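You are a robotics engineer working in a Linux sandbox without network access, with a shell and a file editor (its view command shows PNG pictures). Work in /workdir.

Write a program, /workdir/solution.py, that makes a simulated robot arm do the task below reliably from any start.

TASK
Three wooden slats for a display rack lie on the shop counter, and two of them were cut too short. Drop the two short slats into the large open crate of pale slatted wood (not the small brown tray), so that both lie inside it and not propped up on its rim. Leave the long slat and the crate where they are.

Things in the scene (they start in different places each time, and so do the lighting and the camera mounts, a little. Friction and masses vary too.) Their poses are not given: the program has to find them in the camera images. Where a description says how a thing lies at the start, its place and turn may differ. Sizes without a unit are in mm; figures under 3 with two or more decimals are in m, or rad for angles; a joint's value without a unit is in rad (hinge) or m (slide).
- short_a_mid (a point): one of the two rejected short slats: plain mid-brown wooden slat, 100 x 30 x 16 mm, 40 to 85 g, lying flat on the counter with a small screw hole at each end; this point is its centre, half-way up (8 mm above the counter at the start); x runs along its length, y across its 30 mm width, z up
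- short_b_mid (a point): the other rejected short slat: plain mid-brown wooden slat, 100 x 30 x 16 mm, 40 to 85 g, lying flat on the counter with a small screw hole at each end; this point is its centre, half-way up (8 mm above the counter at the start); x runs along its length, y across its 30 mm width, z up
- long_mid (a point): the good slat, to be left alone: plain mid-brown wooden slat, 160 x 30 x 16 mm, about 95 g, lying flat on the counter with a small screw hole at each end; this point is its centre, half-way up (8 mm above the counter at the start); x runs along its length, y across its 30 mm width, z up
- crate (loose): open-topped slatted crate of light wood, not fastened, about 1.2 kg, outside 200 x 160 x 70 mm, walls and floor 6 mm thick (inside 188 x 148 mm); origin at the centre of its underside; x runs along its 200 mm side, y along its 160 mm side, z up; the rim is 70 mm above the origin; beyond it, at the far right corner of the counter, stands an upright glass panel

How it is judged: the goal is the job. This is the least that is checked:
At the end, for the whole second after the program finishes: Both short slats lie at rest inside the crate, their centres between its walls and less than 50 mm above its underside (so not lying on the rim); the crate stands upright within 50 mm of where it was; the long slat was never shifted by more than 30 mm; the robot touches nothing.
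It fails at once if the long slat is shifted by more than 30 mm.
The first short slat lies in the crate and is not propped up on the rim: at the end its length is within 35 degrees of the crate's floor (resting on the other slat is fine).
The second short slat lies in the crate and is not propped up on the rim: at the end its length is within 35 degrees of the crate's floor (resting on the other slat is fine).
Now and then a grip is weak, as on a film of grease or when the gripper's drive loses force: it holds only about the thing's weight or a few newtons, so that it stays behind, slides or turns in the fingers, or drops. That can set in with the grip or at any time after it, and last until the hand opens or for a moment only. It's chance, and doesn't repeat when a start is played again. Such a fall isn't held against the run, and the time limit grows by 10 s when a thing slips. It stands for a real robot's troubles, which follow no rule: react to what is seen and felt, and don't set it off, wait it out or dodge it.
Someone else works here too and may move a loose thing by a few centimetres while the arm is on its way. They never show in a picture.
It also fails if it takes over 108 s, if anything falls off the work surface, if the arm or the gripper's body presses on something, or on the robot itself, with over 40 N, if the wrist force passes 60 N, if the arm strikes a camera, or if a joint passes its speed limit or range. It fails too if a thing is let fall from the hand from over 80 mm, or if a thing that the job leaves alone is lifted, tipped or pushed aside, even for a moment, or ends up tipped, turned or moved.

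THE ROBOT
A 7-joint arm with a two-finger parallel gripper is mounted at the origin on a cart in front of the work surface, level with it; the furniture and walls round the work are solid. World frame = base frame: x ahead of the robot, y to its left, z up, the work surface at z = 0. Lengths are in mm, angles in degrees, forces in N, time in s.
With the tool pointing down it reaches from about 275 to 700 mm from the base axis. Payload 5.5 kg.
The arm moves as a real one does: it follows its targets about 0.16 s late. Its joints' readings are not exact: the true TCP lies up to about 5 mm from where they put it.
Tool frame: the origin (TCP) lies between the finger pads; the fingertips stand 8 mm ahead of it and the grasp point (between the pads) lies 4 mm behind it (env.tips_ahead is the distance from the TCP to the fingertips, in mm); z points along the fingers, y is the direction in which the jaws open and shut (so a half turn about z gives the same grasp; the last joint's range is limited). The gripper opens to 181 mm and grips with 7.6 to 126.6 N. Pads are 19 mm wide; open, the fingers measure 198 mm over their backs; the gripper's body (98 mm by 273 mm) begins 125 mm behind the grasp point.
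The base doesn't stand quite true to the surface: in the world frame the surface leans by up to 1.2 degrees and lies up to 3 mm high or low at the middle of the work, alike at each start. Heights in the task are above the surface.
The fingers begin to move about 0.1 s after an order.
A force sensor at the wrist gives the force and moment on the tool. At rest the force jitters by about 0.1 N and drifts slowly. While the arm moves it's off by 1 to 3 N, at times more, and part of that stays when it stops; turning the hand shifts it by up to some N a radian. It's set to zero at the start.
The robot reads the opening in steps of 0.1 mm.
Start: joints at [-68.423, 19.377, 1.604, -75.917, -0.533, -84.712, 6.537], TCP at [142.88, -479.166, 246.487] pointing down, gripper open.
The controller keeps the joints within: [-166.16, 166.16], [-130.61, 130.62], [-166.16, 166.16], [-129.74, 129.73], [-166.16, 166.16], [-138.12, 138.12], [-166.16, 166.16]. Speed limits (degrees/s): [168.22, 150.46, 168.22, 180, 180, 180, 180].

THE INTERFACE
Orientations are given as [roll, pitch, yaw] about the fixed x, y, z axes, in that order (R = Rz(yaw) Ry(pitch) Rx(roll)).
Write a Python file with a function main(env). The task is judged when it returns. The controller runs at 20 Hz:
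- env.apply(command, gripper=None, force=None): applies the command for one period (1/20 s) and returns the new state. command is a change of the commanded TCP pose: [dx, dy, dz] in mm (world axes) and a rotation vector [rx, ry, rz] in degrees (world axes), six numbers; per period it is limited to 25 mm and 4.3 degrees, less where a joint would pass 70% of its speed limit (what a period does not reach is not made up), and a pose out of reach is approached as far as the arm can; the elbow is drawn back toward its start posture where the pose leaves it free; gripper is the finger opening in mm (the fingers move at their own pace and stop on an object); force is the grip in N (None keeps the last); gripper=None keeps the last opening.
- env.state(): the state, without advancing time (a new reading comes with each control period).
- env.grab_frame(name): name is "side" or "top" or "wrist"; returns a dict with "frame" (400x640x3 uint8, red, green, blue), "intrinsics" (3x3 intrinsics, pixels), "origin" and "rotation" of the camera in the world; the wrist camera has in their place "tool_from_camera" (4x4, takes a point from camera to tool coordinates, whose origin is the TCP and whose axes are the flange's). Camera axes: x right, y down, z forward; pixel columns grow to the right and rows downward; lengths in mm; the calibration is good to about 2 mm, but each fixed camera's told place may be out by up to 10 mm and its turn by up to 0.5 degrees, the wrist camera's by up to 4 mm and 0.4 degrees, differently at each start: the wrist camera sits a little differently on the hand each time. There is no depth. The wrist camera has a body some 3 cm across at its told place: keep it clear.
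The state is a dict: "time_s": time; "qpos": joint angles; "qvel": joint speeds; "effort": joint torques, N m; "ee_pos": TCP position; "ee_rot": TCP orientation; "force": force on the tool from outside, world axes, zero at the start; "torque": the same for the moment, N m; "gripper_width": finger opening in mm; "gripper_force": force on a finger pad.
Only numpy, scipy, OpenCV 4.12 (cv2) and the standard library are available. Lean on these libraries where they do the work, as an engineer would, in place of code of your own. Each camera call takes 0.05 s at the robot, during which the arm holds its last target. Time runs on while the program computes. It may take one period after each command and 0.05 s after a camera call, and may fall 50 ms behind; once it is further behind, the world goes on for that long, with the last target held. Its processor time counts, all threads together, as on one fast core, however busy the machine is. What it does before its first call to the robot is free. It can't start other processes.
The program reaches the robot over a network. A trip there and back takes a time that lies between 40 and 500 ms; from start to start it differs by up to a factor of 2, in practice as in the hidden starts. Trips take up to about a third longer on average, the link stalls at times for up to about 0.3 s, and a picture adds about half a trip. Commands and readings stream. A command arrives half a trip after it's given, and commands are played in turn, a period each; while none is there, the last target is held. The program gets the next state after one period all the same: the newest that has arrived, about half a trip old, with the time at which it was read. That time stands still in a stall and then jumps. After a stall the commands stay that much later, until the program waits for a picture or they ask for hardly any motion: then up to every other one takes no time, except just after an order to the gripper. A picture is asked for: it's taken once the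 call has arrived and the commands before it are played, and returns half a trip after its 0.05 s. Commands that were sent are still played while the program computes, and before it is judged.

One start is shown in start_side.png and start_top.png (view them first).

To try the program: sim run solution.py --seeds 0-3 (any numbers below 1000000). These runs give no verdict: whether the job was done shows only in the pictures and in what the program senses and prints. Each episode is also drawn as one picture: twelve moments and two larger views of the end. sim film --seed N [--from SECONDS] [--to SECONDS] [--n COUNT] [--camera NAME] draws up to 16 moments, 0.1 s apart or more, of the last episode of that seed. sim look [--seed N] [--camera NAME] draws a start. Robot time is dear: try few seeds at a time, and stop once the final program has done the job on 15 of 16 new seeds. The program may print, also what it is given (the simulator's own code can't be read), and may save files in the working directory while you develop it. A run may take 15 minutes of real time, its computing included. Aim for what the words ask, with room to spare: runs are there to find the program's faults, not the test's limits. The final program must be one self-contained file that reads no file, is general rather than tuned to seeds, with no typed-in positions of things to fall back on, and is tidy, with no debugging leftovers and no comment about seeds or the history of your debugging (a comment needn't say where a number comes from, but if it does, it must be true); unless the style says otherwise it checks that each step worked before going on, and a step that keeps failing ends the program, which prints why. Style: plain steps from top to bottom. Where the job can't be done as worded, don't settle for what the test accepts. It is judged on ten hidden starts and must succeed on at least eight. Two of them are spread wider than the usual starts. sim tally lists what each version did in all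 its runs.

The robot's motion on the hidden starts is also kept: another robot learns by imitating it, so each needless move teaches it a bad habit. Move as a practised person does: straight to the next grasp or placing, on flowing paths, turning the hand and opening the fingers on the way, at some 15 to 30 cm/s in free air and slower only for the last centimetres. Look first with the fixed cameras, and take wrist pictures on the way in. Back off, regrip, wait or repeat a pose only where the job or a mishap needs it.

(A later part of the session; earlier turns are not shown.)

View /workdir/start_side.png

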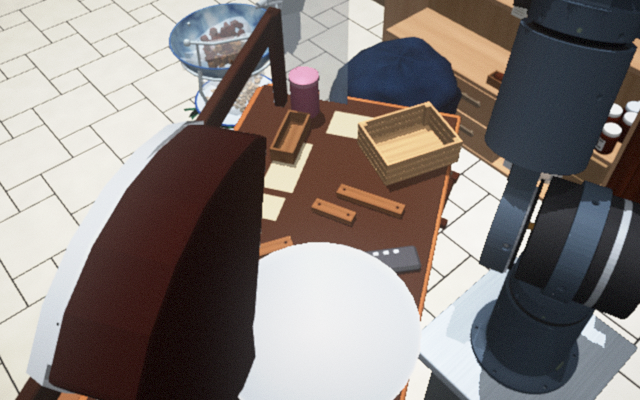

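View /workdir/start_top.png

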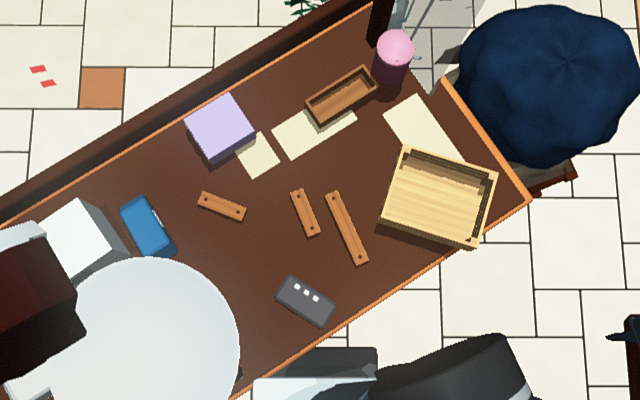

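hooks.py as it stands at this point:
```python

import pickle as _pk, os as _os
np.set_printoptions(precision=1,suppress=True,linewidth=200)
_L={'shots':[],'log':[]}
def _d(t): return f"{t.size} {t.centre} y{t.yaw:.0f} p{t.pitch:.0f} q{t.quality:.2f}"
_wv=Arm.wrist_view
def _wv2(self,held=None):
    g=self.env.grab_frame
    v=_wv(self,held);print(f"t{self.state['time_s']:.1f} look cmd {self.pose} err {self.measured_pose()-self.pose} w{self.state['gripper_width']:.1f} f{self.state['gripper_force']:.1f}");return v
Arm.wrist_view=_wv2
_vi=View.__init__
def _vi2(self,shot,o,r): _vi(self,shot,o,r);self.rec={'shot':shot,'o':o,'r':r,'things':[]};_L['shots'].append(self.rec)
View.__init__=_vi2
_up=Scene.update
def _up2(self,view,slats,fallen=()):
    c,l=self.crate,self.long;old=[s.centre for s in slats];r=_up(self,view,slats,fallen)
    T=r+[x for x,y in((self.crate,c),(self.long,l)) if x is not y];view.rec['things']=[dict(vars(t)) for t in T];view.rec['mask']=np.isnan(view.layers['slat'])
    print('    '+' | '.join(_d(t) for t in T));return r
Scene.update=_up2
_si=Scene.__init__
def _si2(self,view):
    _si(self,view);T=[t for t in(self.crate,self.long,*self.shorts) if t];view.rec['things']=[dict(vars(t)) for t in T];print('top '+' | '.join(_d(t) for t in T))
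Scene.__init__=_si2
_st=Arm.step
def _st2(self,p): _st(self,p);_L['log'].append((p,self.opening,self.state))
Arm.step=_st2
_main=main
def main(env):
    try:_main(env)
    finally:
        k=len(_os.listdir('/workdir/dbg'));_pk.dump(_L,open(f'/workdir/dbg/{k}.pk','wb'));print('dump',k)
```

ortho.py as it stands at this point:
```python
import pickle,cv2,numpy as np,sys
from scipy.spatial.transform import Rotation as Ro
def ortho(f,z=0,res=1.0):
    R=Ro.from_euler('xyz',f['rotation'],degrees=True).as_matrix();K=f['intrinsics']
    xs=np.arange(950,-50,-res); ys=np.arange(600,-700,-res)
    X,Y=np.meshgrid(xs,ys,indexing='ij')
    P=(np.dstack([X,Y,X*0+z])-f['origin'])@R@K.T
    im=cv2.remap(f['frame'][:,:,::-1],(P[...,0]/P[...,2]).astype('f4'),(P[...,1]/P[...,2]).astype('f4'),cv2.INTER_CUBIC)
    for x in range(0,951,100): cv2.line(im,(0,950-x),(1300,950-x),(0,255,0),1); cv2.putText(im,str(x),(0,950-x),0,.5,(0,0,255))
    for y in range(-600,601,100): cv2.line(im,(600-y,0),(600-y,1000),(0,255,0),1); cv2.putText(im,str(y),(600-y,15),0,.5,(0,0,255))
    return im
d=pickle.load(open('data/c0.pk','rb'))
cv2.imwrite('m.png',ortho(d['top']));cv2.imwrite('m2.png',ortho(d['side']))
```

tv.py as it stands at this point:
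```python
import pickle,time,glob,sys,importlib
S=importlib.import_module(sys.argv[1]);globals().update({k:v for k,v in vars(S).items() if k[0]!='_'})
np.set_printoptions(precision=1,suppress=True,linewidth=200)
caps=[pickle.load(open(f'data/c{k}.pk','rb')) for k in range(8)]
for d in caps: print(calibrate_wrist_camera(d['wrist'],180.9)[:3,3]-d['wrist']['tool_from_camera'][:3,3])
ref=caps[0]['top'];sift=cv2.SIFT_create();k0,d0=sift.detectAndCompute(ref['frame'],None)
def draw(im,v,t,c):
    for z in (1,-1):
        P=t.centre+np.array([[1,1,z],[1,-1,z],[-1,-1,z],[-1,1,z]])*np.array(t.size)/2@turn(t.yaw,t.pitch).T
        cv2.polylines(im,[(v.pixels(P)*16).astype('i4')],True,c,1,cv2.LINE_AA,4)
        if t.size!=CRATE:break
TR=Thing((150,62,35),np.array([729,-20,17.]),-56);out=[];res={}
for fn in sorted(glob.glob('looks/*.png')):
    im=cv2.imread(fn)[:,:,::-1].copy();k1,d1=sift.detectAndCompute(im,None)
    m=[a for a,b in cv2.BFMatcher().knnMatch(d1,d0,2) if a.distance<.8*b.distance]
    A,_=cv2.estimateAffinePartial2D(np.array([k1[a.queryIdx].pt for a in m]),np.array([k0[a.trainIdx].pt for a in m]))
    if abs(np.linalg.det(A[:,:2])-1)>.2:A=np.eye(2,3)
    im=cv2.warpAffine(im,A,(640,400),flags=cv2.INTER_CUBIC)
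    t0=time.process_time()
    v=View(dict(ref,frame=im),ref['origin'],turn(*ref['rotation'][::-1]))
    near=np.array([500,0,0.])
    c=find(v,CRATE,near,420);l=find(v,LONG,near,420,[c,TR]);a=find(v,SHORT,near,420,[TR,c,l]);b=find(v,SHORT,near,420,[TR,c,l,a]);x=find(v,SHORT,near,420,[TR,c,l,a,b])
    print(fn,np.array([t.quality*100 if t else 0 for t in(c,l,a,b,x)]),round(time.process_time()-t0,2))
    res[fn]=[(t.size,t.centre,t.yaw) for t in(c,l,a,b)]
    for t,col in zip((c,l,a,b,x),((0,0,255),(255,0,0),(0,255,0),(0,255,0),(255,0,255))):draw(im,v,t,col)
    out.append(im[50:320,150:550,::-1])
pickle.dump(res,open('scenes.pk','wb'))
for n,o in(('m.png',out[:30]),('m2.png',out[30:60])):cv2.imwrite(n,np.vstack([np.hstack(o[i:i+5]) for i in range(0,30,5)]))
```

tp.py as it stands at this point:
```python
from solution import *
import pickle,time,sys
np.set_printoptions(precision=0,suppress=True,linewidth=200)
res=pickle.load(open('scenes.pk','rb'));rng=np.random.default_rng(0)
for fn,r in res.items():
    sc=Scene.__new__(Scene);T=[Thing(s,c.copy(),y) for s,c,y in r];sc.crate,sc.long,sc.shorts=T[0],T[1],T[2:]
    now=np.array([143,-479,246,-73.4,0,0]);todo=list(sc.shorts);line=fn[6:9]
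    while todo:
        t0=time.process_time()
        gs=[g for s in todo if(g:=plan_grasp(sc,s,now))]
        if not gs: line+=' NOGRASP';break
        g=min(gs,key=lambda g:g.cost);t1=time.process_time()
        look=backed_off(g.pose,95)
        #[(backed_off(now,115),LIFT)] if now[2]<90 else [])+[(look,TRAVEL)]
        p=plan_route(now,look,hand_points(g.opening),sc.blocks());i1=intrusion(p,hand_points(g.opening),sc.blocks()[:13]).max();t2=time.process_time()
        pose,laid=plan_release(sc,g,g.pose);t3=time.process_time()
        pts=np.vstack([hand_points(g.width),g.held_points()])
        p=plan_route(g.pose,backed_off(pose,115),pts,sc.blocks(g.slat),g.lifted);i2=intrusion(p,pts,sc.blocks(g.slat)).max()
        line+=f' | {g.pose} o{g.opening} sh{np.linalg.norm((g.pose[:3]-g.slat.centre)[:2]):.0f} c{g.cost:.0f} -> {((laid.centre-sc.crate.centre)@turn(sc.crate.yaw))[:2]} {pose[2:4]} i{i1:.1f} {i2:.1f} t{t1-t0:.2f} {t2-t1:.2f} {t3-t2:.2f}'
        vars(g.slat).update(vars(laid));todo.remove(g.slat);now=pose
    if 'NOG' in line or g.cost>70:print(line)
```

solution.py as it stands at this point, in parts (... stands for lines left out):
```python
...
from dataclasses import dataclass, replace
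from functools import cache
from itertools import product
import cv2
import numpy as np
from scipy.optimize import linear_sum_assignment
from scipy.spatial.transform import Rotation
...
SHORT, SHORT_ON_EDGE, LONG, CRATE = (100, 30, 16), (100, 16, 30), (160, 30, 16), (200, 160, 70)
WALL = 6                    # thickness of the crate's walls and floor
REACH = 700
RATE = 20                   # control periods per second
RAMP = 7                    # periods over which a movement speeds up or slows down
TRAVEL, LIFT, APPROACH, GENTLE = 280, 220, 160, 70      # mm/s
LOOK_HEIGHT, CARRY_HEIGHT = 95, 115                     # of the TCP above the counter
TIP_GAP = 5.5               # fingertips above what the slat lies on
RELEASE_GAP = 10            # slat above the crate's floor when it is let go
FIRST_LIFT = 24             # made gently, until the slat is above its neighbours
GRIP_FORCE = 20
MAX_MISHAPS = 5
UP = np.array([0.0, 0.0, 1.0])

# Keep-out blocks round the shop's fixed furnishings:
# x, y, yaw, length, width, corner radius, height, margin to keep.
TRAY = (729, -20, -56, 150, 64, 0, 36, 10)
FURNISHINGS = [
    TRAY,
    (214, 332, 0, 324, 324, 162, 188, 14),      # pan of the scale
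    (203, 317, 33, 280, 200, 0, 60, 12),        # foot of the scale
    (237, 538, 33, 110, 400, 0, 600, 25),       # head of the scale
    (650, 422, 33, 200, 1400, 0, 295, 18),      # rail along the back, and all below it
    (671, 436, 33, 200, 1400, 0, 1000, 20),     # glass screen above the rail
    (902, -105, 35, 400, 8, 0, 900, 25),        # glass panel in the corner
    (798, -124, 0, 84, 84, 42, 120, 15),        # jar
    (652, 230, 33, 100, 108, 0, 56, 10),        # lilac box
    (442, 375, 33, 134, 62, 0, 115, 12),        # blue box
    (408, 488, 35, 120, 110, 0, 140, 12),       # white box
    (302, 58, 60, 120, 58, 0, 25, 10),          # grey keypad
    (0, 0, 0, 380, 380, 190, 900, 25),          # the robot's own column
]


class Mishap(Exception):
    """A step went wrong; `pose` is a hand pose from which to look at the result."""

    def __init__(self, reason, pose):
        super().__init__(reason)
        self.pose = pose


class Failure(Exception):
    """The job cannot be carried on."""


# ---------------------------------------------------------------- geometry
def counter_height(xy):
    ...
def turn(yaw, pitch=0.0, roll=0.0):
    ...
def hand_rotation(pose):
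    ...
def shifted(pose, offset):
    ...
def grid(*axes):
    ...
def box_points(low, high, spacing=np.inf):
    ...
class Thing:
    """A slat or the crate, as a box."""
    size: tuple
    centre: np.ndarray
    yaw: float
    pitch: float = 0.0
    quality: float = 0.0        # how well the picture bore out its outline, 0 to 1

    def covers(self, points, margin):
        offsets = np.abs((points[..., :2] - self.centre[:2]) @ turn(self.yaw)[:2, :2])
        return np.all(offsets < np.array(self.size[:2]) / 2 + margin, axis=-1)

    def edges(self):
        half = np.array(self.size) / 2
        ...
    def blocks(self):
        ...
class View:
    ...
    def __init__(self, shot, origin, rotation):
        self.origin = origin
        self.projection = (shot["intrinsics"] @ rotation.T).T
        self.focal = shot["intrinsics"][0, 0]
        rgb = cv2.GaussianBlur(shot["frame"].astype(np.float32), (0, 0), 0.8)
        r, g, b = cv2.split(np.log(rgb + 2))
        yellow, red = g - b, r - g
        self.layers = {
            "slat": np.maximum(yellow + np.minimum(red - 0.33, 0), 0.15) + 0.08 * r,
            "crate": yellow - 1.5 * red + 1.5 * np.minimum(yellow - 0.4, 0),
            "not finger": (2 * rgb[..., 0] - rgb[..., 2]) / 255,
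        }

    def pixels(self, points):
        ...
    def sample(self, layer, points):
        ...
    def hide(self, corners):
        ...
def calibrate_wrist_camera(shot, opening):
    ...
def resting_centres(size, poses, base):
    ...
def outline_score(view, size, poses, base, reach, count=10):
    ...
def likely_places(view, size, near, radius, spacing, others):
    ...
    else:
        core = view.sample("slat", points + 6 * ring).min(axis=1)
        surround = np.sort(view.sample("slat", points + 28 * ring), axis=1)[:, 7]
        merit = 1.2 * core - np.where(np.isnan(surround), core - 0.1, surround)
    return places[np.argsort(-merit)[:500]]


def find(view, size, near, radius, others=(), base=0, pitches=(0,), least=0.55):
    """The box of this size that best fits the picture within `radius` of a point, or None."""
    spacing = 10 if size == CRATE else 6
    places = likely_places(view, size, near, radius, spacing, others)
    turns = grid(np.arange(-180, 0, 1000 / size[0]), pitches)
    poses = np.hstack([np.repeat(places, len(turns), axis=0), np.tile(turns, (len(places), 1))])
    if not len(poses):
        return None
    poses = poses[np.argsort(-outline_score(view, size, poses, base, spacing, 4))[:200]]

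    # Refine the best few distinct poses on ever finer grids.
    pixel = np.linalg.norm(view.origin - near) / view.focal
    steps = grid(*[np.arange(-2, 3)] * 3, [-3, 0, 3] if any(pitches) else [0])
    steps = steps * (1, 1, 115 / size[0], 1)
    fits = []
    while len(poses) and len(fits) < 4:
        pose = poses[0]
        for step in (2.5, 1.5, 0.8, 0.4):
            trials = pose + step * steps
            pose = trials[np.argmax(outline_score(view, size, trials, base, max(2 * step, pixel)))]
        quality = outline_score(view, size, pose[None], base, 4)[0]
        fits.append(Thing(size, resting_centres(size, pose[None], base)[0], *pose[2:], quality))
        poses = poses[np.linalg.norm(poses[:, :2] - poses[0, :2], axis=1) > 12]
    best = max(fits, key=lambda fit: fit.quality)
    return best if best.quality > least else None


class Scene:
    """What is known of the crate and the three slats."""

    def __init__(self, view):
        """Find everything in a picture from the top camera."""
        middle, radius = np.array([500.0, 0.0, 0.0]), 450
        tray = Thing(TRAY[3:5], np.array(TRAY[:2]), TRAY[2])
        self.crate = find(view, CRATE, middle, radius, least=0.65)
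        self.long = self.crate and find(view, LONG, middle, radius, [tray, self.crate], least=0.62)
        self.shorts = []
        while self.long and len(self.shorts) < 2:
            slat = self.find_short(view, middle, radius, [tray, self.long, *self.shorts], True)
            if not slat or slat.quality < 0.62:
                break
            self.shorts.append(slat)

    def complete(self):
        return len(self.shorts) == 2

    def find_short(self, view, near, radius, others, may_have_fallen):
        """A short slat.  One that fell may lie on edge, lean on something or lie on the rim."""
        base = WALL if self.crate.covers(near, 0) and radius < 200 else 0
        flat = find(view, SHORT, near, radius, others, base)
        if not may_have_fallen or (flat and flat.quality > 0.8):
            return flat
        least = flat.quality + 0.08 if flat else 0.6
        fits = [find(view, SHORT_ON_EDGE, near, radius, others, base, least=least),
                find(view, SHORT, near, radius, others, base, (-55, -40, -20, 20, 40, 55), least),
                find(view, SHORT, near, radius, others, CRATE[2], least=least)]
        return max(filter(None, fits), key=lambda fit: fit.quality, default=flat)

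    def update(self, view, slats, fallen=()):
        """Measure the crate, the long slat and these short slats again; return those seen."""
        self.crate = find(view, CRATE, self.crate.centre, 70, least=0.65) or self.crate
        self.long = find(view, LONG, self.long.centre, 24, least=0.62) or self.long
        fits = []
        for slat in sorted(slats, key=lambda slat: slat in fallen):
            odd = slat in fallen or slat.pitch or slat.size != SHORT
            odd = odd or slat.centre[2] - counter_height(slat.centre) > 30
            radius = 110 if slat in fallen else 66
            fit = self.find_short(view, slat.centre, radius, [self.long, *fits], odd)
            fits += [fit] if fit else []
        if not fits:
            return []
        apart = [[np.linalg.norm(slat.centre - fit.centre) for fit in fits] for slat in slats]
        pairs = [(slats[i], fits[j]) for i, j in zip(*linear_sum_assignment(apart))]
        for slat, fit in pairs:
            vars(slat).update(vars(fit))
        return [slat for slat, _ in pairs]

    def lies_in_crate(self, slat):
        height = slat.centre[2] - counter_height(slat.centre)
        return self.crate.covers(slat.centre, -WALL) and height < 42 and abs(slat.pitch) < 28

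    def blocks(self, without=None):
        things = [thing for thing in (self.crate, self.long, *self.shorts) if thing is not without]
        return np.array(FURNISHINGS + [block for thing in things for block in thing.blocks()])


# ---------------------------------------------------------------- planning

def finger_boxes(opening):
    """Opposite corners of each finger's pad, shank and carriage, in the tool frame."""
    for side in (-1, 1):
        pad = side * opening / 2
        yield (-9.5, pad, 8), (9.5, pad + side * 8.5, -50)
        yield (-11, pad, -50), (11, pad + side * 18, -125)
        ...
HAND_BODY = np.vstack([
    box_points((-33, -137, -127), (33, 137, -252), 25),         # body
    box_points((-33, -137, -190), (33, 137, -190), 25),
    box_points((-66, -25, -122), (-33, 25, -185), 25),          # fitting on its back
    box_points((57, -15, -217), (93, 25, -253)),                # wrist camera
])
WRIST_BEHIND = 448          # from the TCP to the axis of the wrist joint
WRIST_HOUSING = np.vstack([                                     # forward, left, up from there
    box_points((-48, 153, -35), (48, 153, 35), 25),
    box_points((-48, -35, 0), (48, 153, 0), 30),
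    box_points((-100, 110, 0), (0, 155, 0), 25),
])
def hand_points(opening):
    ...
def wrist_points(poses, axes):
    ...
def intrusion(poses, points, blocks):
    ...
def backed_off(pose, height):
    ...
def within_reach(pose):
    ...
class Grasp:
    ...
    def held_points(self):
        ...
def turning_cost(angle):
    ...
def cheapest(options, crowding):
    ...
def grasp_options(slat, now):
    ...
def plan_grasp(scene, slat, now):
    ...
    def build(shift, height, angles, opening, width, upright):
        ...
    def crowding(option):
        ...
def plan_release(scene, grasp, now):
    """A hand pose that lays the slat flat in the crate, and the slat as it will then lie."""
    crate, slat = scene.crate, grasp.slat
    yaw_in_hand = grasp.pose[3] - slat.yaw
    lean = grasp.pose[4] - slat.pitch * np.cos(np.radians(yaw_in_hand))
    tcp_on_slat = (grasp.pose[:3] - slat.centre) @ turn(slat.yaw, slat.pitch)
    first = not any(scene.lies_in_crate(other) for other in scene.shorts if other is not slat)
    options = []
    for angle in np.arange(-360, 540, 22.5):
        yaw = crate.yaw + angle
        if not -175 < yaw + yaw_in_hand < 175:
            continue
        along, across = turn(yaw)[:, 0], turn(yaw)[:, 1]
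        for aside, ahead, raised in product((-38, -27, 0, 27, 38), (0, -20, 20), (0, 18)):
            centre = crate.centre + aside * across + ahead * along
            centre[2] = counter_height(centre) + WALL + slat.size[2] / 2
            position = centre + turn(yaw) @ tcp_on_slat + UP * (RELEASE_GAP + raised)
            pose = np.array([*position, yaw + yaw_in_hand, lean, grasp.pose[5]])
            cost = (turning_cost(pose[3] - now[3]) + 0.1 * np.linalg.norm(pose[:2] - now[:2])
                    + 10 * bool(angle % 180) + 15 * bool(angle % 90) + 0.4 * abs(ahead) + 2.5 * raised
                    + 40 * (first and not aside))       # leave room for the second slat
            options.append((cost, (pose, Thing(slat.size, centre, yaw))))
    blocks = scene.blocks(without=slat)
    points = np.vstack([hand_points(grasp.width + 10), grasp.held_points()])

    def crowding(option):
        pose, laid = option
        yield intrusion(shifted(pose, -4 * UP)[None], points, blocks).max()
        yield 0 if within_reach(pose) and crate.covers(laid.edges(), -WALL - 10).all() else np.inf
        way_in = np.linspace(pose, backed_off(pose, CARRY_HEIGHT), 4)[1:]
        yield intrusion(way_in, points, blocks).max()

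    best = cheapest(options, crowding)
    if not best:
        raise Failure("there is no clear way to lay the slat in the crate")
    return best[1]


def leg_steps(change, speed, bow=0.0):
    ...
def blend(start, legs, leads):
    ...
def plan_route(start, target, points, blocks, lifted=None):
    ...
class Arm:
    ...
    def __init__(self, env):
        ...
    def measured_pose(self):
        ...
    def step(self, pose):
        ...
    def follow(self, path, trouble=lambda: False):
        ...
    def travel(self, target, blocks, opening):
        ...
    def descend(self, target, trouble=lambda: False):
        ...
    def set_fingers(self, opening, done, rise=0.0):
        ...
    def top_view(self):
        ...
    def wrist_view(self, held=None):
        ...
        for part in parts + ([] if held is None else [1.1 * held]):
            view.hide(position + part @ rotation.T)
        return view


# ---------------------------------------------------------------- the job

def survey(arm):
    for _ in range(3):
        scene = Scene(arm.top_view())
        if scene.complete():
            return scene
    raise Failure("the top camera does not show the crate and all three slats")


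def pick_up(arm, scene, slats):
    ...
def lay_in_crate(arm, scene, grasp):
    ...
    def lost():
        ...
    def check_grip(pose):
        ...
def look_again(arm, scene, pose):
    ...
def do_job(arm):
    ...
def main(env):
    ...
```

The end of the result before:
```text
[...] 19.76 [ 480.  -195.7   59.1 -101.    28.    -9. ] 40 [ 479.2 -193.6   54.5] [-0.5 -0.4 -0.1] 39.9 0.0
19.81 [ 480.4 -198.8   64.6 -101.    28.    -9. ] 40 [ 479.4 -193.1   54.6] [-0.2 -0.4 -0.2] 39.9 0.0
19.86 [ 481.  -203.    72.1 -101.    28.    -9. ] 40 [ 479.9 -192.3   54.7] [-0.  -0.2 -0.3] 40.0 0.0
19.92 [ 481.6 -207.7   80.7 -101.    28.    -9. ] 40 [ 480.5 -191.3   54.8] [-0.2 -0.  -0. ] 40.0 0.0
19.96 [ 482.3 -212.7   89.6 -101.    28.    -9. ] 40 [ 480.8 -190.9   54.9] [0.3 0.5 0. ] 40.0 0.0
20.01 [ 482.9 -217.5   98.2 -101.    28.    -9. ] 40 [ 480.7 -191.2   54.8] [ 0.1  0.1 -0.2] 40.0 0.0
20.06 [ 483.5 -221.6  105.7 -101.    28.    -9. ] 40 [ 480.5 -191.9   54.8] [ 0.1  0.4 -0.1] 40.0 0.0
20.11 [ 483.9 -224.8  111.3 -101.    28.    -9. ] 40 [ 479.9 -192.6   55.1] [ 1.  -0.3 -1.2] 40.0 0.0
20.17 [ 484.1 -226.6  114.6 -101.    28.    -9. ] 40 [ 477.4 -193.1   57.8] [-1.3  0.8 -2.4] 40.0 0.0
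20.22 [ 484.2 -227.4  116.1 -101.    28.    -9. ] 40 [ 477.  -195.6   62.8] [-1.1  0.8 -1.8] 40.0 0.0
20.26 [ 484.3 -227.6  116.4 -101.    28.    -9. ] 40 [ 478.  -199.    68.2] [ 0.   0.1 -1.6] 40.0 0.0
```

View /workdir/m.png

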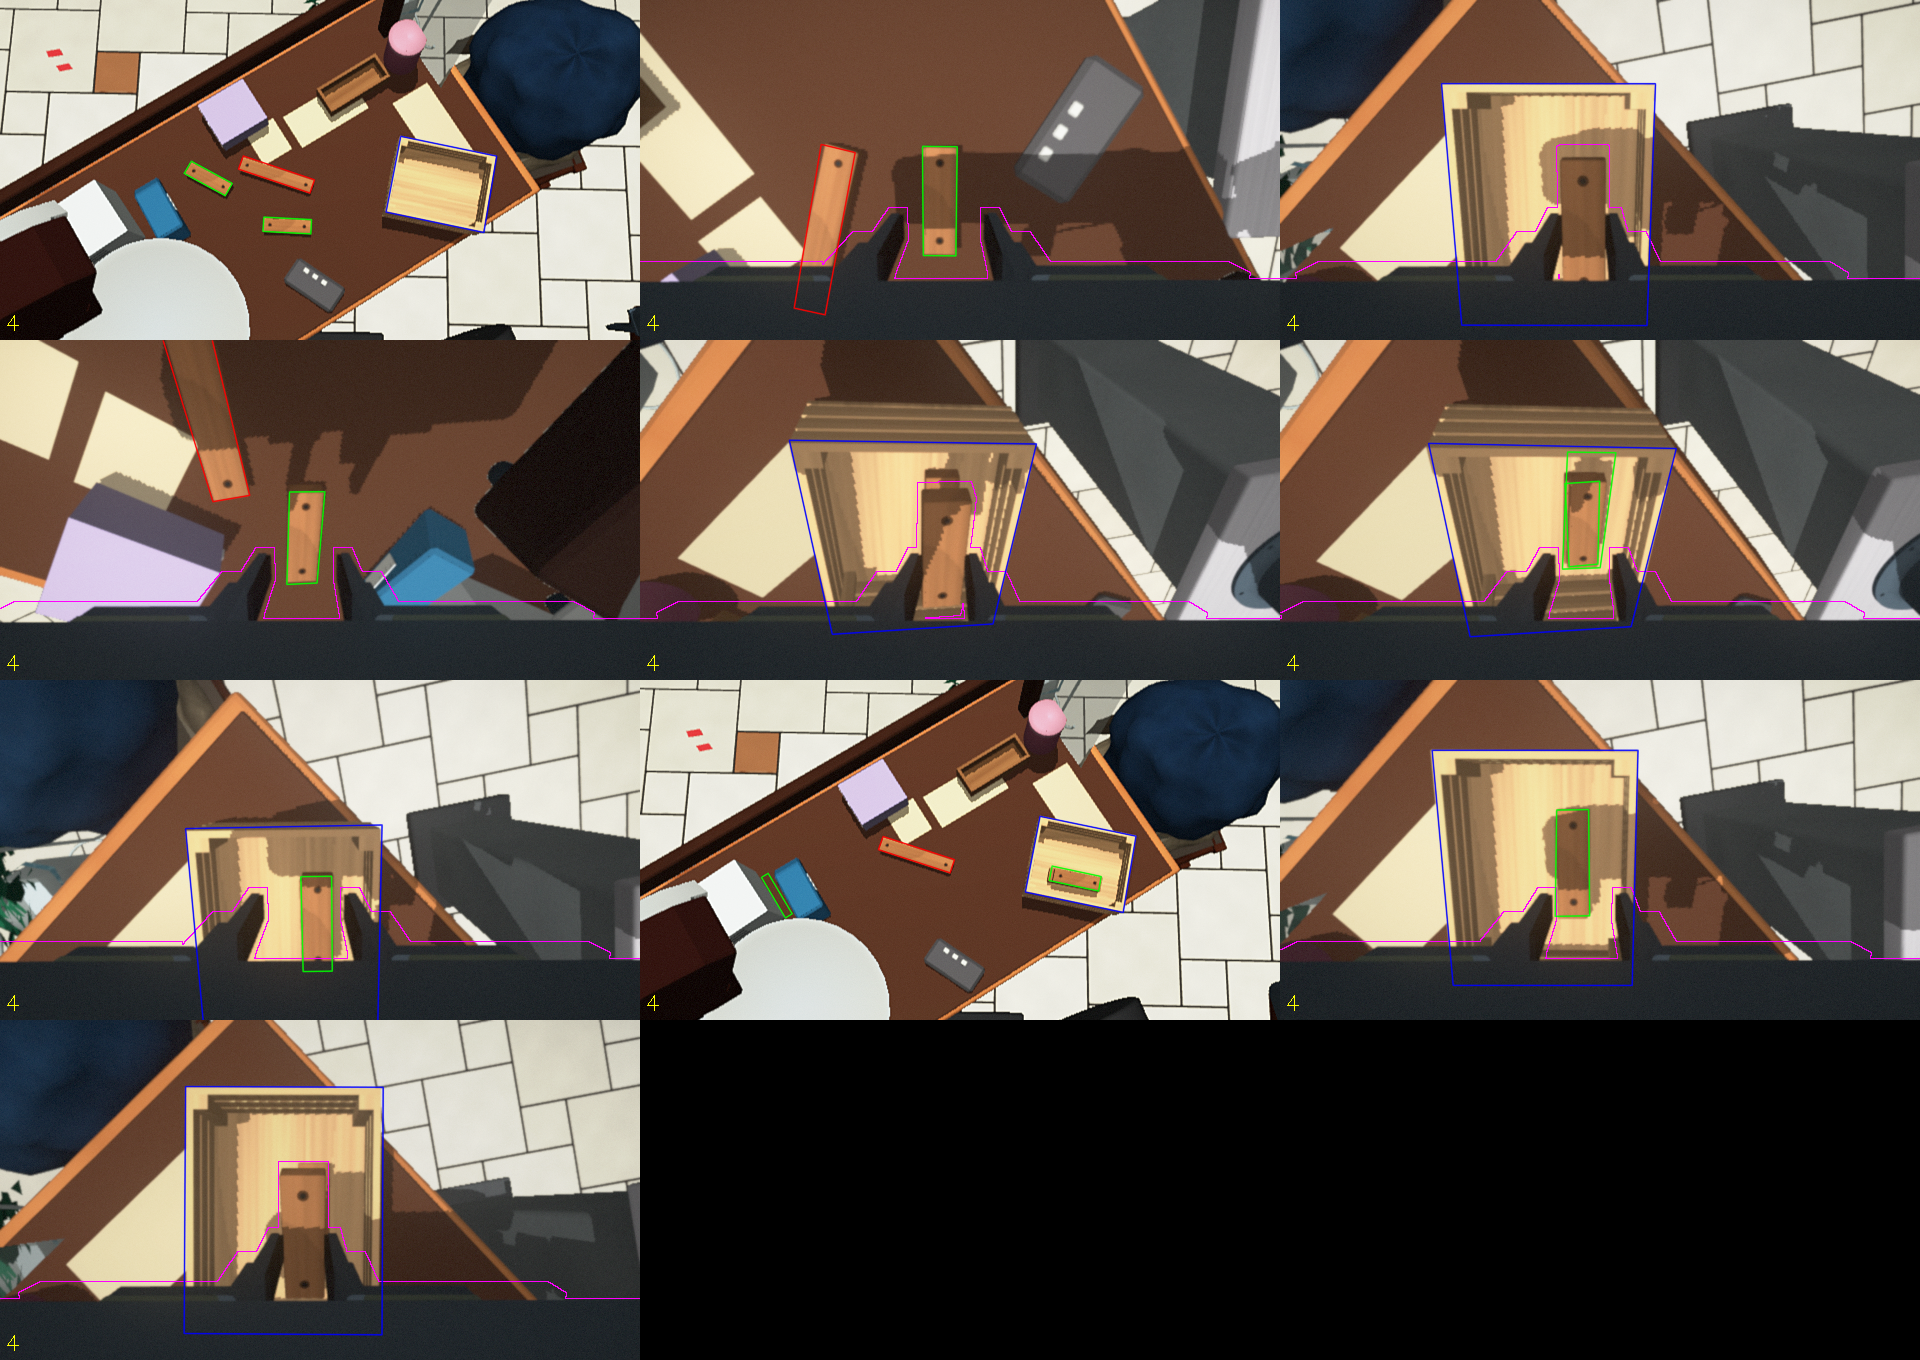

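```bash
cd /workdir; python3 - <<'E'
s=open('solution.py').read()
def rep(a,b,n=1):
    global s
    assert s.count(a)==n,(a,s.count(a));s=s.replace(a,b)
rep("GRIP_FORCE = 20","GRIP_FORCE = 16")
rep("""            "not finger": (2 * rgb[..., 0] - rgb[..., 2]) / 255,
""","""            "yellower than counter": yellow - np.median(yellow[::4, ::4][red[::4, ::4] > 0.3]),
            "not finger": (2 * rgb[..., 0] - rgb[..., 2]) / 255,
""")
rep("""        fits.append(Thing(size, resting_centres(size, pose[None], base)[0], *pose[2:], quality))
""","""        fits.append(Thing(size, resting_centres(size, pose[None], base)[0], *pose[2:], quality))
""")
rep("""    best = max(fits, key=lambda fit: fit.quality)
    return best if best.quality > least else None
""","""    fits = [fit for fit in fits if fit.quality > least and (size == CRATE or is_wood(view, fit))]
    return max(fits, key=lambda fit: fit.quality, default=None)
""")
rep("def find(view,",'''def is_wood(view, slat):
    """Whether a fit has a slat's colour, and is not just a strip of counter between two things."""
    line = grid(np.linspace(-0.4, 0.4, 15), [0], [0.5]) * slat.size
    colours = view.sample("yellower than counter",
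                          slat.centre + line[None] @ turn(slat.yaw, slat.pitch).T)
    return np.sum(colours > 0.05) > 0.5 * np.isfinite(colours).sum()


def find(view,''')
a=s.index("class Scene:");b=s.index("    def lies_in_crate")
s=s[:a]+'''class Scene:
    """What is known of the crate and the three slats."""

    def __init__(self):
        self.crate, self.long, self.shorts = None, None, []

    def survey(self, view, placed):
        """Find everything but the slats already placed in a picture of the whole counter."""
        middle, radius = np.array([500.0, 0.0, 0.0]), 450
        tray = Thing(TRAY[3:5], np.array(TRAY[:2]), TRAY[2])
        crate = find(view, CRATE, middle, radius, least=0.65)
        long = crate and find(view, LONG, middle, radius, [tray, crate], least=0.65)
        if not long:
            return False
        shorts = list(placed)
        while len(shorts) < 2:
            others = [tray, long, *shorts]
            slat = (find(view, SHORT, middle, radius, others, least=0.65)
                    or find(view, SHORT_ON_EDGE, middle, radius, others, least=0.65))
            if not slat:
                return False
            shorts.append(slat)
        self.crate, self.long, self.shorts = crate, long, shorts
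        return True

    def find_short(self, view, near, radius, others, any_way_up):
        """A short slat lying flat; or, on clear evidence, on edge, on something, or leaning."""
        base = WALL if self.crate.covers(near, 0) else 0
        flat = find(view, SHORT, near, radius, others, base)
        if not any_way_up or (flat and flat.quality > 0.85):
            return flat
        least = max(flat.quality + 0.08, 0.75) if flat else 0.7
        fits = [find(view, SHORT_ON_EDGE, near, radius, others, base, least=least),
                find(view, SHORT, near, radius, others, base + SHORT[2], least=least),
                find(view, SHORT, near, radius, others, base, (-55, -40, -20, 20, 40, 55), least)]
        if self.crate.covers(near, radius):
            fits.append(find(view, SHORT, near, radius, others, CRATE[2], least=least + 0.05))
        return max(filter(None, fits), key=lambda fit: fit.quality, default=flat)

    def update(self, view, slats, any_way_up=False, lost=None):
        """Measure the crate, the long slat and these short slats again; return those seen."""
        inside = [slat for slat in slats if slat is not lost and self.lies_in_crate(slat)]
        crate = find(view, CRATE, self.crate.centre, 70, least=0.68) or self.crate
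        for slat in inside:
            slat.centre = slat.centre + crate.centre - self.crate.centre
        self.crate = crate
        self.long = find(view, LONG, self.long.centre, 24, least=0.65) or self.long
        fits = []
        for slat in sorted(slats, key=lambda slat: slat is lost):
            radius = 120 if slat is lost else 30 if slat in inside else 66
            fit = self.find_short(view, slat.centre, radius, [self.long, *fits], any_way_up)
            fits += [fit] if fit else []
        if not fits:
            return []
        apart = [[np.linalg.norm(slat.centre - fit.centre) ** 2 for fit in fits] for slat in slats]
        pairs = [(slats[i], fits[j]) for i, j in zip(*linear_sum_assignment(apart))]
        for slat, fit in pairs:
            slat.become(fit)
        return [slat for slat, _ in pairs]

'''+s[b:]
rep("    def covers(self",'''    def become(self, other):
        vars(self).update(vars(other))

    def covers(self''')
rep('''    """A step went wrong; `pose` is a hand pose from which to look at the result."""

    def __init__(self, reason, pose):
        super().__init__(reason)
        self.pose = pose
''','''    """A step with a slat went wrong; `pose` is a hand pose from above which to look for it."""

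    def __init__(self, reason, slat, pose=None):
        super().__init__(reason)
        self.slat, self.pose = slat, pose
''')
rep("""    first = not any(scene.lies_in_crate(other) for other in scene.shorts if other is not slat)
""","""    placed = [other for other in scene.shorts if other is not slat and scene.lies_in_crate(other)]
""")
rep("yaw + yaw_in_hand, lean, grasp.pose[5]])","yaw + yaw_in_hand, lean, 0])")
rep("""                    + 40 * (first and not aside))       # leave room for the second slat
            options.append((cost, (pose, Thing(slat.size, centre, yaw))))
""","""                    + 40 * (not placed and not aside))      # leave room for the second slat
            options.append((cost, (pose, Thing(slat.size, centre, yaw))))
""")
rep("2.5 * raised","1.5 * raised")
rep("""        way_in = np.linspace(pose, backed_off(pose, CARRY_HEIGHT), 4)[1:]
""","""        yield 0.5 * any(other.covers(laid.edges(), 3).any() for other in placed)    # stacking
        way_in = np.linspace(pose, backed_off(pose, CARRY_HEIGHT), 4)[1:]
""")
a=s.index("def survey(arm)")
s=s[:a]+'''def survey(arm, scene, placed=()):
    if not any(scene.survey(arm.top_view(), placed) for _ in range(3)):
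        raise Failure("the top camera does not show the crate and all the slats")


def line_up(arm, scene, slats, any_way_up):
    """Go over the slat that is easiest to take, look at it, and plan the grasp from that look."""
    grasps = [grasp for slat in slats if (grasp := plan_grasp(scene, slat, arm.pose))]
    if not grasps:
        raise Failure("there is no room to grip the slat")
    grasp = min(grasps, key=lambda g: g.cost + 0.05 * np.linalg.norm(g.pose[:3] - arm.pose[:3]))
    slat = grasp.slat
    for _ in range(3):
        look = backed_off(grasp.pose, max(LOOK_HEIGHT, grasp.pose[2] + 45))
        arm.travel(look, scene.blocks(), grasp.opening)
        if slat not in scene.update(arm.wrist_view(), scene.shorts, any_way_up):
            raise Mishap("the slat is not where it was", slat)
        if scene.lies_in_crate(slat):
            return None
        grasp = plan_grasp(scene, slat, arm.pose)
        if not grasp:
            raise Mishap("there is no longer room to grip the slat", slat)
        if np.abs(grasp.pose[3:] - arm.pose[3:]).max() < 45:
            return grasp
    raise Mishap("the hand cannot be lined up with the slat", slat)


def grip(arm, grasp):
    arm.opening = grasp.opening
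    if arm.descend(grasp.pose) is not None:
        raise Mishap("the fingers met something", grasp.slat, grasp.pose)
    # Creeping up while the fingers close keeps the gripped slat from pressing on the counter.
    arm.set_fingers(grasp.width - 14, rise=0.2, done=lambda width: width < grasp.width - 5 or (
        width < grasp.width + 3 and arm.state["gripper_force"] > 0.5))
    if abs(arm.state["gripper_width"] - grasp.width) > 4:
        arm.set_fingers(grasp.opening, done=lambda width: width > grasp.opening - 4)
        raise Mishap("the fingers did not close on the slat", grasp.slat, grasp.pose)


def lay_in_crate(arm, scene, grasp):
    """Carry the slat over the crate, look at the crate, lower the slat and let go."""
    slat, held = grasp.slat, grasp.held_points()

    def lost():
        return arm.state["gripper_width"] < grasp.width - 5

    def check_grip(pose):
        if lost():
            slat.centre = np.append(pose[:2], counter_height(pose) + slat.size[2] / 2)
            raise Mishap("the slat slipped out of the fingers", slat, pose)

    pose, laid = plan_release(scene, grasp, arm.pose)
    for lifted in (grasp.lifted, None, None):
        path = plan_route(arm.pose, backed_off(pose, CARRY_HEIGHT),
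                          np.vstack([hand_points(grasp.width), held]), scene.blocks(slat), lifted)
        check_grip(arm.follow(path, lost))
        crate_before = scene.crate
        scene.update(arm.wrist_view(held), [other for other in scene.shorts if other is not slat])
        check_grip(arm.pose)
        if scene.crate is crate_before:
            scene.crate = find(arm.wrist_view(held), CRATE, arm.pose[:3], 160) or scene.crate
        pose, laid = plan_release(scene, grasp, arm.pose)
        if abs(pose[3] - arm.pose[3]) < 45:
            break
    check_grip(arm.descend(pose, lost))
    if not arm.set_fingers(grasp.width + 10, done=lambda width: width > grasp.width + 5):
        raise Failure("the fingers do not open")
    slat.become(laid)


def check_crate(arm, scene, slat):
    """Rise out of the crate and see how the slats lie; one may be hidden under the other."""
    arm.travel(backed_off(arm.pose, CARRY_HEIGHT), scene.blocks(), arm.opening)
    seen = scene.update(arm.wrist_view(), scene.shorts, any_way_up=True)
    if not any(other is slat or other.covers(slat.centre, 5) for other in seen):
        raise Mishap("the slat is not seen where it was laid", slat, arm.pose)


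def find_again(arm, scene, slat, pose):
    """Look for a slat from above a pose, or else with the top camera, the arm out of its way."""
    opening = max(arm.opening, 56)
    if pose is not None:
        arm.travel(backed_off(pose, CARRY_HEIGHT), scene.blocks(), opening)
        if slat in scene.update(arm.wrist_view(), scene.shorts, any_way_up=True, lost=slat):
            return
    arm.travel(arm.home, scene.blocks(), opening)
    survey(arm, scene, [s for s in scene.shorts if s is not slat and scene.lies_in_crate(s)])


def do_job(arm):
    scene = Scene()
    survey(arm, scene)
    for attempt in range(MAX_ATTEMPTS + 1):
        outside = [slat for slat in scene.shorts if not scene.lies_in_crate(slat)]
        if not outside:
            return
        if attempt == MAX_ATTEMPTS:
            raise Failure("a slat is still not lying in the crate after repeated tries")
        try:
            grasp = line_up(arm, scene, outside, any_way_up=attempt + len(outside) > 2)
            if grasp:
                grip(arm, grasp)
                lay_in_crate(arm, scene, grasp)
                if len(outside) == 1:
                    check_crate(arm, scene, grasp.slat)
        except Mishap as mishap:
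            print(f"{arm.state['time_s']:.1f} s: {mishap}; looking again")
            find_again(arm, scene, mishap.slat, mishap.pose)


def main(env):
    try:
        do_job(Arm(env))
        print("Done: both short slats lie in the crate.")
    except Failure as failure:
        print(f"Stopped: {failure}.")
'''
rep("MAX_MISHAPS = 5","MAX_ATTEMPTS = 7            # for both slats together")
open('solution.py','w').write(s)
h=open('hooks.py').read()
h=h.replace("def _up2(self,view,slats,fallen=()):","def _up2(self,view,slats,*a,**k):").replace("_up(self,view,slats,fallen)","_up(self,view,slats,*a,**k)")
h=h.replace("_si=Scene.__init__","_si=Scene.survey").replace("def _si2(self,view):","def _si2(self,view,p):").replace("_si(self,view);","r=_si(self,view,p);").replace("for t in T))\nScene.__init__=_si2","for t in T));return r\nScene.survey=_si2")
open('hooks.py','w').write(h)
t=open('tv.py').read()
E
cat > tv2.py <<'E'
from solution import *
import pickle,glob
np.set_printoptions(precision=2,suppress=True,linewidth=200)
ref=pickle.load(open('data/c0.pk','rb'))['top'];Q=[]
for fn in sorted(glob.glob('looks/*.png')):
    im=cv2.imread(fn)[:,:,::-1].copy();v=View(dict(ref,frame=im),ref['origin'],turn(*ref['rotation'][::-1]));sc=Scene();ok=sc.survey(v,[])
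    if not ok:print(fn,'FAIL');continue
    T=[sc.crate,sc.long,*sc.shorts];tray=Thing(TRAY[3:5],np.array(TRAY[:2]),TRAY[2]);m=np.array([500,0,0.])
    x=[find(v,z,m,450,[tray,*T[1:]],least=.3) for z in(SHORT,SHORT_ON_EDGE)]
    q=np.array([t.quality if t else 0 for t in T+x]);Q.append(q)
    if q[:4].min()<.88 or q[4:].max()>.6:print(fn,q,[t.centre for t in x if t])
print(np.min(Q,0),np.max(Q,0))
E
OMP_NUM_THREADS=1 python3 tv2.py; sed -i 's/sc=Scene.__new__(Scene)/sc=Scene()/' tp.py; OMP_NUM_THREADS=1 python3 tp.py
```

```text
looks/101.png [0.98 0.95 0.96 0.95 0.57 0.61] [array([ 491.6 , -361.7 ,   12.03]), array([ 488.6 , -355.9 ,   18.98])]
looks/102.png [0.98 0.97 0.98 0.97 0.65 0.62] [array([722.5 , -62.4 ,   4.31]), array([ 532.1 , -394.8 ,   19.08])]
looks/103.png [0.97 0.94 0.95 0.95 0.54 0.71] [array([ 495.6 , -364.2 ,   12.03]), array([ 496.3 , -361.4 ,   18.97])]
looks/104.png [0.99 0.95 0.95 0.95 0.57 0.67] [array([ 526.3 , -402.  ,   12.27]), array([ 522.8 , -397.4 ,   19.24])]
looks/105.png [0.98 0.96 0.96 0.96 0.57 0.62] [array([ 532.7 , -391.1 ,   12.02]), array([ 529.6 , -385.2 ,   18.96])]
looks/106.png [0.93 0.97 0.98 0.98 0.51 0.64] [array([ 491.4 , -360.6 ,   12.02]), array([184.8,  70. ,  15.7])]
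looks/107.png [0.99 0.96 0.96 0.95 0.57 0.65] [array([ 511.4 , -387.8 ,   12.22]), array([ 508.9 , -384.  ,   19.19])]
looks/108.png [0.99 0.97 0.97 0.96 0.56 0.63] [array([ 505.5 , -399.1 ,   12.48]), array([ 501.4 , -392.6 ,   19.42])]
looks/109.png [0.99 0.95 0.94 0.93 0.55 0.66] [array([ 483.2 , -387.7 ,   12.56]), array([ 486.4 , -383.8 ,   19.46])]
looks/111.png [0.98 0.98 0.97 0.97 0.59 0.71] [array([ 511.2, -404.9,   12.5]), array([ 513.  , -401.4 ,   19.42])]
looks/112.png [0.98 0.95 0.96 0.96 0.56 0.65] [array([ 503.6 , -397.9 ,   12.48]), array([ 502.9 , -393.4 ,   19.42])]
looks/113.png [0.98 0.97 0.97 0.97 0.57 0.66] [array([ 511.2 , -370.7 ,   11.94]), array([ 510.8, -367.9,   18.9])]
looks/114.png [0.99 0.94 0.95 0.95 0.53 0.65] [array([ 509.4 , -385.7 ,   12.21]), array([ 511.5 , -381.1 ,   19.11])]
looks/115.png [0.98 0.97 0.97 0.97 0.57 0.68] [array([ 503.6 , -389.6 ,   12.35]), array([ 503.3 , -385.  ,   19.27])]
looks/116.png [0.95 0.96 0.96 0.96 0.53 0.65] [array([ 488.4 , -362.1 ,   12.08]), array([ 488.8 , -358.4 ,   19.01])]
looks/117.png [0.98 0.96 0.97 0.97 0.61 0.72] [array([ 507.5 , -392.8 ,   12.35]), array([191.3 ,  58.1 ,  15.81])]
looks/118.png [0.99 0.94 0.94 0.94 0.6  0.69] [array([ 495.9 , -366.  ,   12.05]), array([ 494.2 , -362.9 ,   19.02])]
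looks/119.png [0.99 0.97 0.97 0.97 0.57 0.65] [array([ 517.  , -358.8 ,   11.68]), array([ 516.7 , -355.4 ,   18.62])]
looks/120.png [0.93 0.95 0.95 0.95 0.6  0.65] [array([ 522.8 , -356.5 ,   11.57]), array([ 521.3 , -354.2 ,   18.55])]
looks/122.png [0.94 0.96 0.97 0.96 0.5  0.6 ] [array([ 529.5 , -366.3 ,   11.65]), array([ 529.2 , -363.7 ,   18.61])]
looks/123.png [0.98 0.96 0.96 0.96 0.53 0.63] [array([ 517.5 , -374.5 ,   11.93]), array([ 516.  , -371.  ,   18.89])]
looks/124.png [0.98 0.96 0.96 0.96 0.58 0.68] [array([ 494.7 , -396.2 ,   12.56]), array([ 497.7 , -394.3 ,   19.49])]
looks/125.png [0.98 0.94 0.95 0.94 0.52 0.64] [array([ 521.3 , -400.6 ,   12.31]), array([ 518.9 , -396.1 ,   19.27])]
looks/126.png [0.98 0.97 0.96 0.95 0.64 0.69] [array([ 526.7 , -364.3 ,   11.65]), array([ 525.7 , -361.7 ,   18.62])]
looks/127.png [0.97 0.96 0.96 0.95 0.56 0.65] [array([ 524.9 , -395.  ,   12.17]), array([214.5 ,  26.  ,  16.06])]
looks/128.png [0.99 0.98 0.98 0.97 0.58 0.69] [array([ 536.8, -374.9,   11.7]), array([ 535.7 , -372.5 ,   18.67])]
looks/129.png [0.99 0.96 0.96 0.96 0.56 0.62] [array([ 484.3 , -376.8 ,   12.37]), array([ 482.2, -370.7,   19.3])]
looks/130.png [0.98 0.97 0.97 0.97 0.53 0.66] [array([ 537.9 , -356.5 ,   11.38]), array([ 546.5 , -347.4 ,   18.13])]
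looks/131.png [0.99 0.95 0.96 0.95 0.52 0.6 ] [array([ 513.  , -383.9 ,   12.14]), array([219.2 ,  36.3 ,  15.83])]
looks/132.png [0.98 0.97 0.96 0.96 0.57 0.68] [array([ 508.7 , -359.7 ,   11.79]), array([ 508.3 , -357.9 ,   18.77])]
looks/133.png [0.98 0.96 0.95 0.95 0.57 0.64] [array([ 510.  , -377.6 ,   12.07]), array([ 512.4 , -372.8 ,   18.96])]
looks/134.png [0.98 0.96 0.96 0.95 0.56 0.71] [array([ 496.7 , -401.4 ,   12.62]), array([ 500.1 , -398.5 ,   19.53])]
looks/135.png [0.97 0.96 0.97 0.97 0.55 0.66] [array([ 518.7 , -374.5 ,   11.91]), array([ 515.3 , -370.1 ,   18.88])]
looks/136.png [0.98 0.93 0.95 0.94 0.6  0.7 ] [array([ 505.8 , -369.2 ,   11.98]), array([ 505.9, -364.2,   18.9])]
looks/137.png [0.97 0.95 0.96 0.95 0.58 0.65] [array([ 528.4, -386.8,   12. ]), array([ 527.  , -382.2 ,   18.94])]
looks/139.png [0.97 0.97 0.97 0.97 0.59 0.71] [array([ 478.5 , -384.2 ,   12.56]), array([ 479.5, -380.9,   19.5])]
looks/140.png [0.98 0.97 0.97 0.97 0.63 0.74] [array([ 510.4 , -362.9 ,   11.82]), array([ 511.  , -360.  ,   18.77])]
looks/141.png [0.98 0.96 0.96 0.96 0.66 0.63] [array([655.2 ,   9.7 ,   3.95]), array([658.1,  10.3,  10.9])]
looks/142.png [0.98 0.95 0.95 0.93 0.52 0.65] [array([ 493.6, -361.1,   12. ]), array([ 492.8 , -356.5 ,   18.93])]
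looks/143.png [0.96 0.96 0.97 0.96 0.57 0.65] [array([ 526.5 , -380.1 ,   11.91]), array([ 527.  , -376.1 ,   18.84])]
looks/144.png [0.97 0.95 0.96 0.95 0.51 0.63] [array([ 514.3 , -365.6 ,   11.82]), array([ 511.9 , -361.4 ,   18.78])]
looks/145.png [0.98 0.94 0.95 0.95 0.52 0.63] [array([ 516.  , -364.5 ,   11.78]), array([190.2 , 109.9 ,  14.98])]
looks/146.png [0.97 0.97 0.97 0.97 0.57 0.65] [array([ 521.7 , -370.9 ,   11.82]), array([ 523.8 , -367.  ,   18.73])]
looks/147.png [0.98 0.97 0.97 0.96 0.59 0.64] [array([ 504.8 , -358.6 ,   11.82]), array([ 411.9 , -281.  ,   18.68])]
looks/148.png [0.98 0.96 0.96 0.95 0.55 0.61] [array([ 520.2 , -395.2 ,   12.23]), array([ 522.9 , -392.1 ,   19.15])]
looks/149.png [0.99 0.96 0.97 0.97 0.58 0.71] [array([ 493.2 , -376.6 ,   12.26]), array([ 492.7 , -371.6 ,   19.18])]
looks/150.png [0.99 0.93 0.91 0.91 0.56 0.67] [array([ 505.6 , -387.4 ,   12.29]), array([ 507.8 , -385.  ,   19.22])]
looks/151.png [0.97 0.95 0.98 0.95 0.57 0.65] [array([ 526.5 , -394.2 ,   12.14]), array([177.9 ,  88.3 ,  15.48])]
looks/152.png [0.98 0.96 0.95 0.95 0.58 0.69] [array([ 501.1 , -381.  ,   12.23]), array([ 505.1 , -378.3 ,   19.14])]
looks/153.png [0.98 0.96 0.96 0.95 0.54 0.61] [array([ 500.4 , -365.1 ,   11.98]), array([ 500.8 , -361.7 ,   18.92])]
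looks/154.png [0.96 0.95 0.96 0.95 0.54 0.62] [array([ 496.3 , -370.6 ,   12.12]), array([ 495.3 , -368.1 ,   19.09])]
looks/155.png [0.98 0.96 0.96 0.96 0.55 0.73] [array([ 499.  , -370.8 ,   12.09]), array([ 503.  , -369.6 ,   19.02])]
looks/156.png [0.99 0.97 0.97 0.97 0.55 0.64] [array([ 498.4 , -380.5 ,   12.26]), array([ 495.  , -374.7 ,   19.21])]
looks/157.png [0.99 0.96 0.97 0.96 0.52 0.61] [array([ 503.7 , -361.4 ,   11.88]), array([200.  ,  51.1 ,  15.82])]
looks/158.png [0.98 0.93 0.97 0.95 0.53 0.64] [array([ 486.5, -362. ,   12.1]), array([ 491.3 , -360.6 ,   19.02])]
looks/159.png [0.99 0.93 0.94 0.94 0.6  0.67] [array([ 510.  , -390.  ,   12.27]), array([ 512.6 , -386.5 ,   19.18])]
[0.93 0.93 0.91 0.91 0.47 0.56] [0.99 0.98 0.98 0.98 0.66 0.74]
100 | [ 565.   17.   14. -116.    0.    0.] o56 sh0 c11 -> [ -0. -27.] [  30. -115.] i0.0 0.0 t0.08 0.02 0.02 | [ 481.  194.   18. -112.   35.    0.] o56 sh24 c77 -> [-20.  27.] [  33. -115.] i0.0 0.0 t0.07 0.01 0.02
104 | [ 456.  -21.   14. -145.    0.    0.] o56 sh0 c22 -> [ -0. -27.] [  31. -119.] i0.0 0.0 t0.10 0.01 0.02 | [522. 265.  18. -98.  35.   0.] o56 sh36 c97 -> [-20.  27.] [  34. -119.] i0.0 0.0 t0.08 0.01 0.02
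107 | [472.  47.  14. -80.   0.   0.] o56 sh0 c1 -> [-38.   0.] [ 30. -29.] i0.0 0.0 t0.18 0.01 0.02 | [371. 212.  16. -15.  21.   0.] o126 sh0 c129 -> [0. 0.] [51. 61.] i0.0 0.5 t0.15 0.01 0.06
109 | [ 450.  -42.   14. -108.    0.    0.] o56 sh0 c9 -> [ -0. -27.] [  29. -134.] i0.0 0.0 t0.02 0.01 0.02 | [477. 206.  14. -42.   0.   0.] o126 sh0 c71 -> [ 0. 27.] [ 29. -44.] i0.0 0.0 t0.05 0.01 0.02
115 | [535. 182.  16. -89.  21.   0.] o56 sh0 c31 -> [  0. -27.] [  34. -109.] i0.0 0.0 t0.05 0.01 0.02 | [403. 214.  16. -35.  14.   0.] o126 sh0 c79 -> [ 0. 27.] [ 33. -19.] i0.0 0.0 t0.06 0.01 0.02
122 | [ 466.   98.   15. -136.    7.    0.] o56 sh0 c28 -> [  0. -27.] [  31. -120.] i0.0 0.0 t0.07 0.01 0.02 | [438. 256.  15. -24.   7.   0.] o126 sh0 c95 -> [-0. 27.] [ 31. -30.] i0.1 0.0 t0.08 0.01 0.02
125 | [ 449.  103.   15. -134.    7.    0.] o56 sh0 c27 -> [ -0. -27.] [  30. -100.] i0.0 0.0 t0.06 0.03 0.02 | [570. 159.  14.  12.   0.   0.] o126 sh0 c83 -> [ 0. 38.] [ 29. -10.] i0.0 0.0 t0.06 0.02 0.02
126 | [425. 193.  16. -83.  21.   0.] o56 sh0 c29 -> [  0. -27.] [  34. -124.] i0.0 0.0 t0.07 0.03 0.02 | [534. 160.  16. -58.   0.   9.] o46 sh0 c111 -> [ 0. 27.] [  33. -124.] i0.0 0.0 t0.08 0.01 0.03
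128 | [424.  19.  14. -79.   0.   0.] o56 sh0 c1 -> [ -0. -27.] [ 30. -89.] i0.0 0.0 t0.08 0.01 0.02 | [372. 228.  17. -29.  28.   0.] o126 sh0 c94 -> [-10.  25.] [  50. -157.] i0.0 0.2 t0.08 0.01 0.11
131 | [414. 127.  14. -92.   0.   0.] o56 sh0 c4 -> [ -0. -27.] [  31. -100.] i0.0 0.0 t0.32 0.03 0.02 | [ 510.  296.   18. -117.   21.   -9.] o46 sh0 c226 -> [ 0. 27.] [  35. -100.] i0.0 0.7 t0.29 0.01 0.02
140 | [ 464.   84.   14. -131.    0.    0.] o56 sh0 c16 -> [  0. -27.] [  30. -141.] i0.0 0.0 t0.21 0.01 0.02 | [501. 281.  17.  40.  -7.   9.] o46 sh0 c197 -> [-0. 27.] [34. 39.] i0.0 0.1 t0.24 0.01 0.02
142 | [504.  80.  14. -62.   0.   0.] o56 sh0 c2 -> [  0. -27.] [ 30. -95.] i0.0 0.0 t0.09 0.01 0.02 | [ 488.  217.   16. -117.    0.   -9.] o46 sh0 c90 -> [-0. 27.] [ 31. -95.] i0.0 0.0 t0.08 0.01 0.02
143 | [ 540.   12.   14. -110.    0.    0.] o56 sh0 c9 -> [ -0. -27.] [  30. -122.] i0.0 0.0 t0.31 0.01 0.02 | [420. 178.  17. -36.  28.   0.] o114 sh0 c234 -> [10. 25.] [ 52. 126.] i0.0 0.7 t0.29 0.01 0.12
151 | [554.  72.  14. -89.   0.   0.] o56 sh0 c3 -> [  0. -27.] [  29. -109.] i0.0 0.0 t0.14 0.01 0.02 | [420. 249.  16. -17.  14.   0.] o126 sh0 c137 -> [-0. 27.] [ 31. -19.] i0.2 0.0 t0.14 0.01 0.02
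152 | [489. -36.  14. -44.   0.   0.] o126 sh0 c47 -> [  0. -38.] [30. -5.] i0.0 0.0 t0.04 0.01 0.02 | [514. 277.  18.  81. -35.   0.] o56 sh0 c74 -> [  0. -38.] [52. 85.] i0.0 0.0 t0.04 0.01 0.11
156 | [ 493.  153.   14. -119.    0.    0.] o56 sh0 c12 -> [  0. -27.] [  29. -127.] i0.0 0.0 t0.07 0.01 0.02 | [391. 203.  18. -90.  35.   0.] o56 sh24 c86 -> [-20.  27.] [  33. -127.] i0.0 0.4 t0.06 0.01 0.03
```

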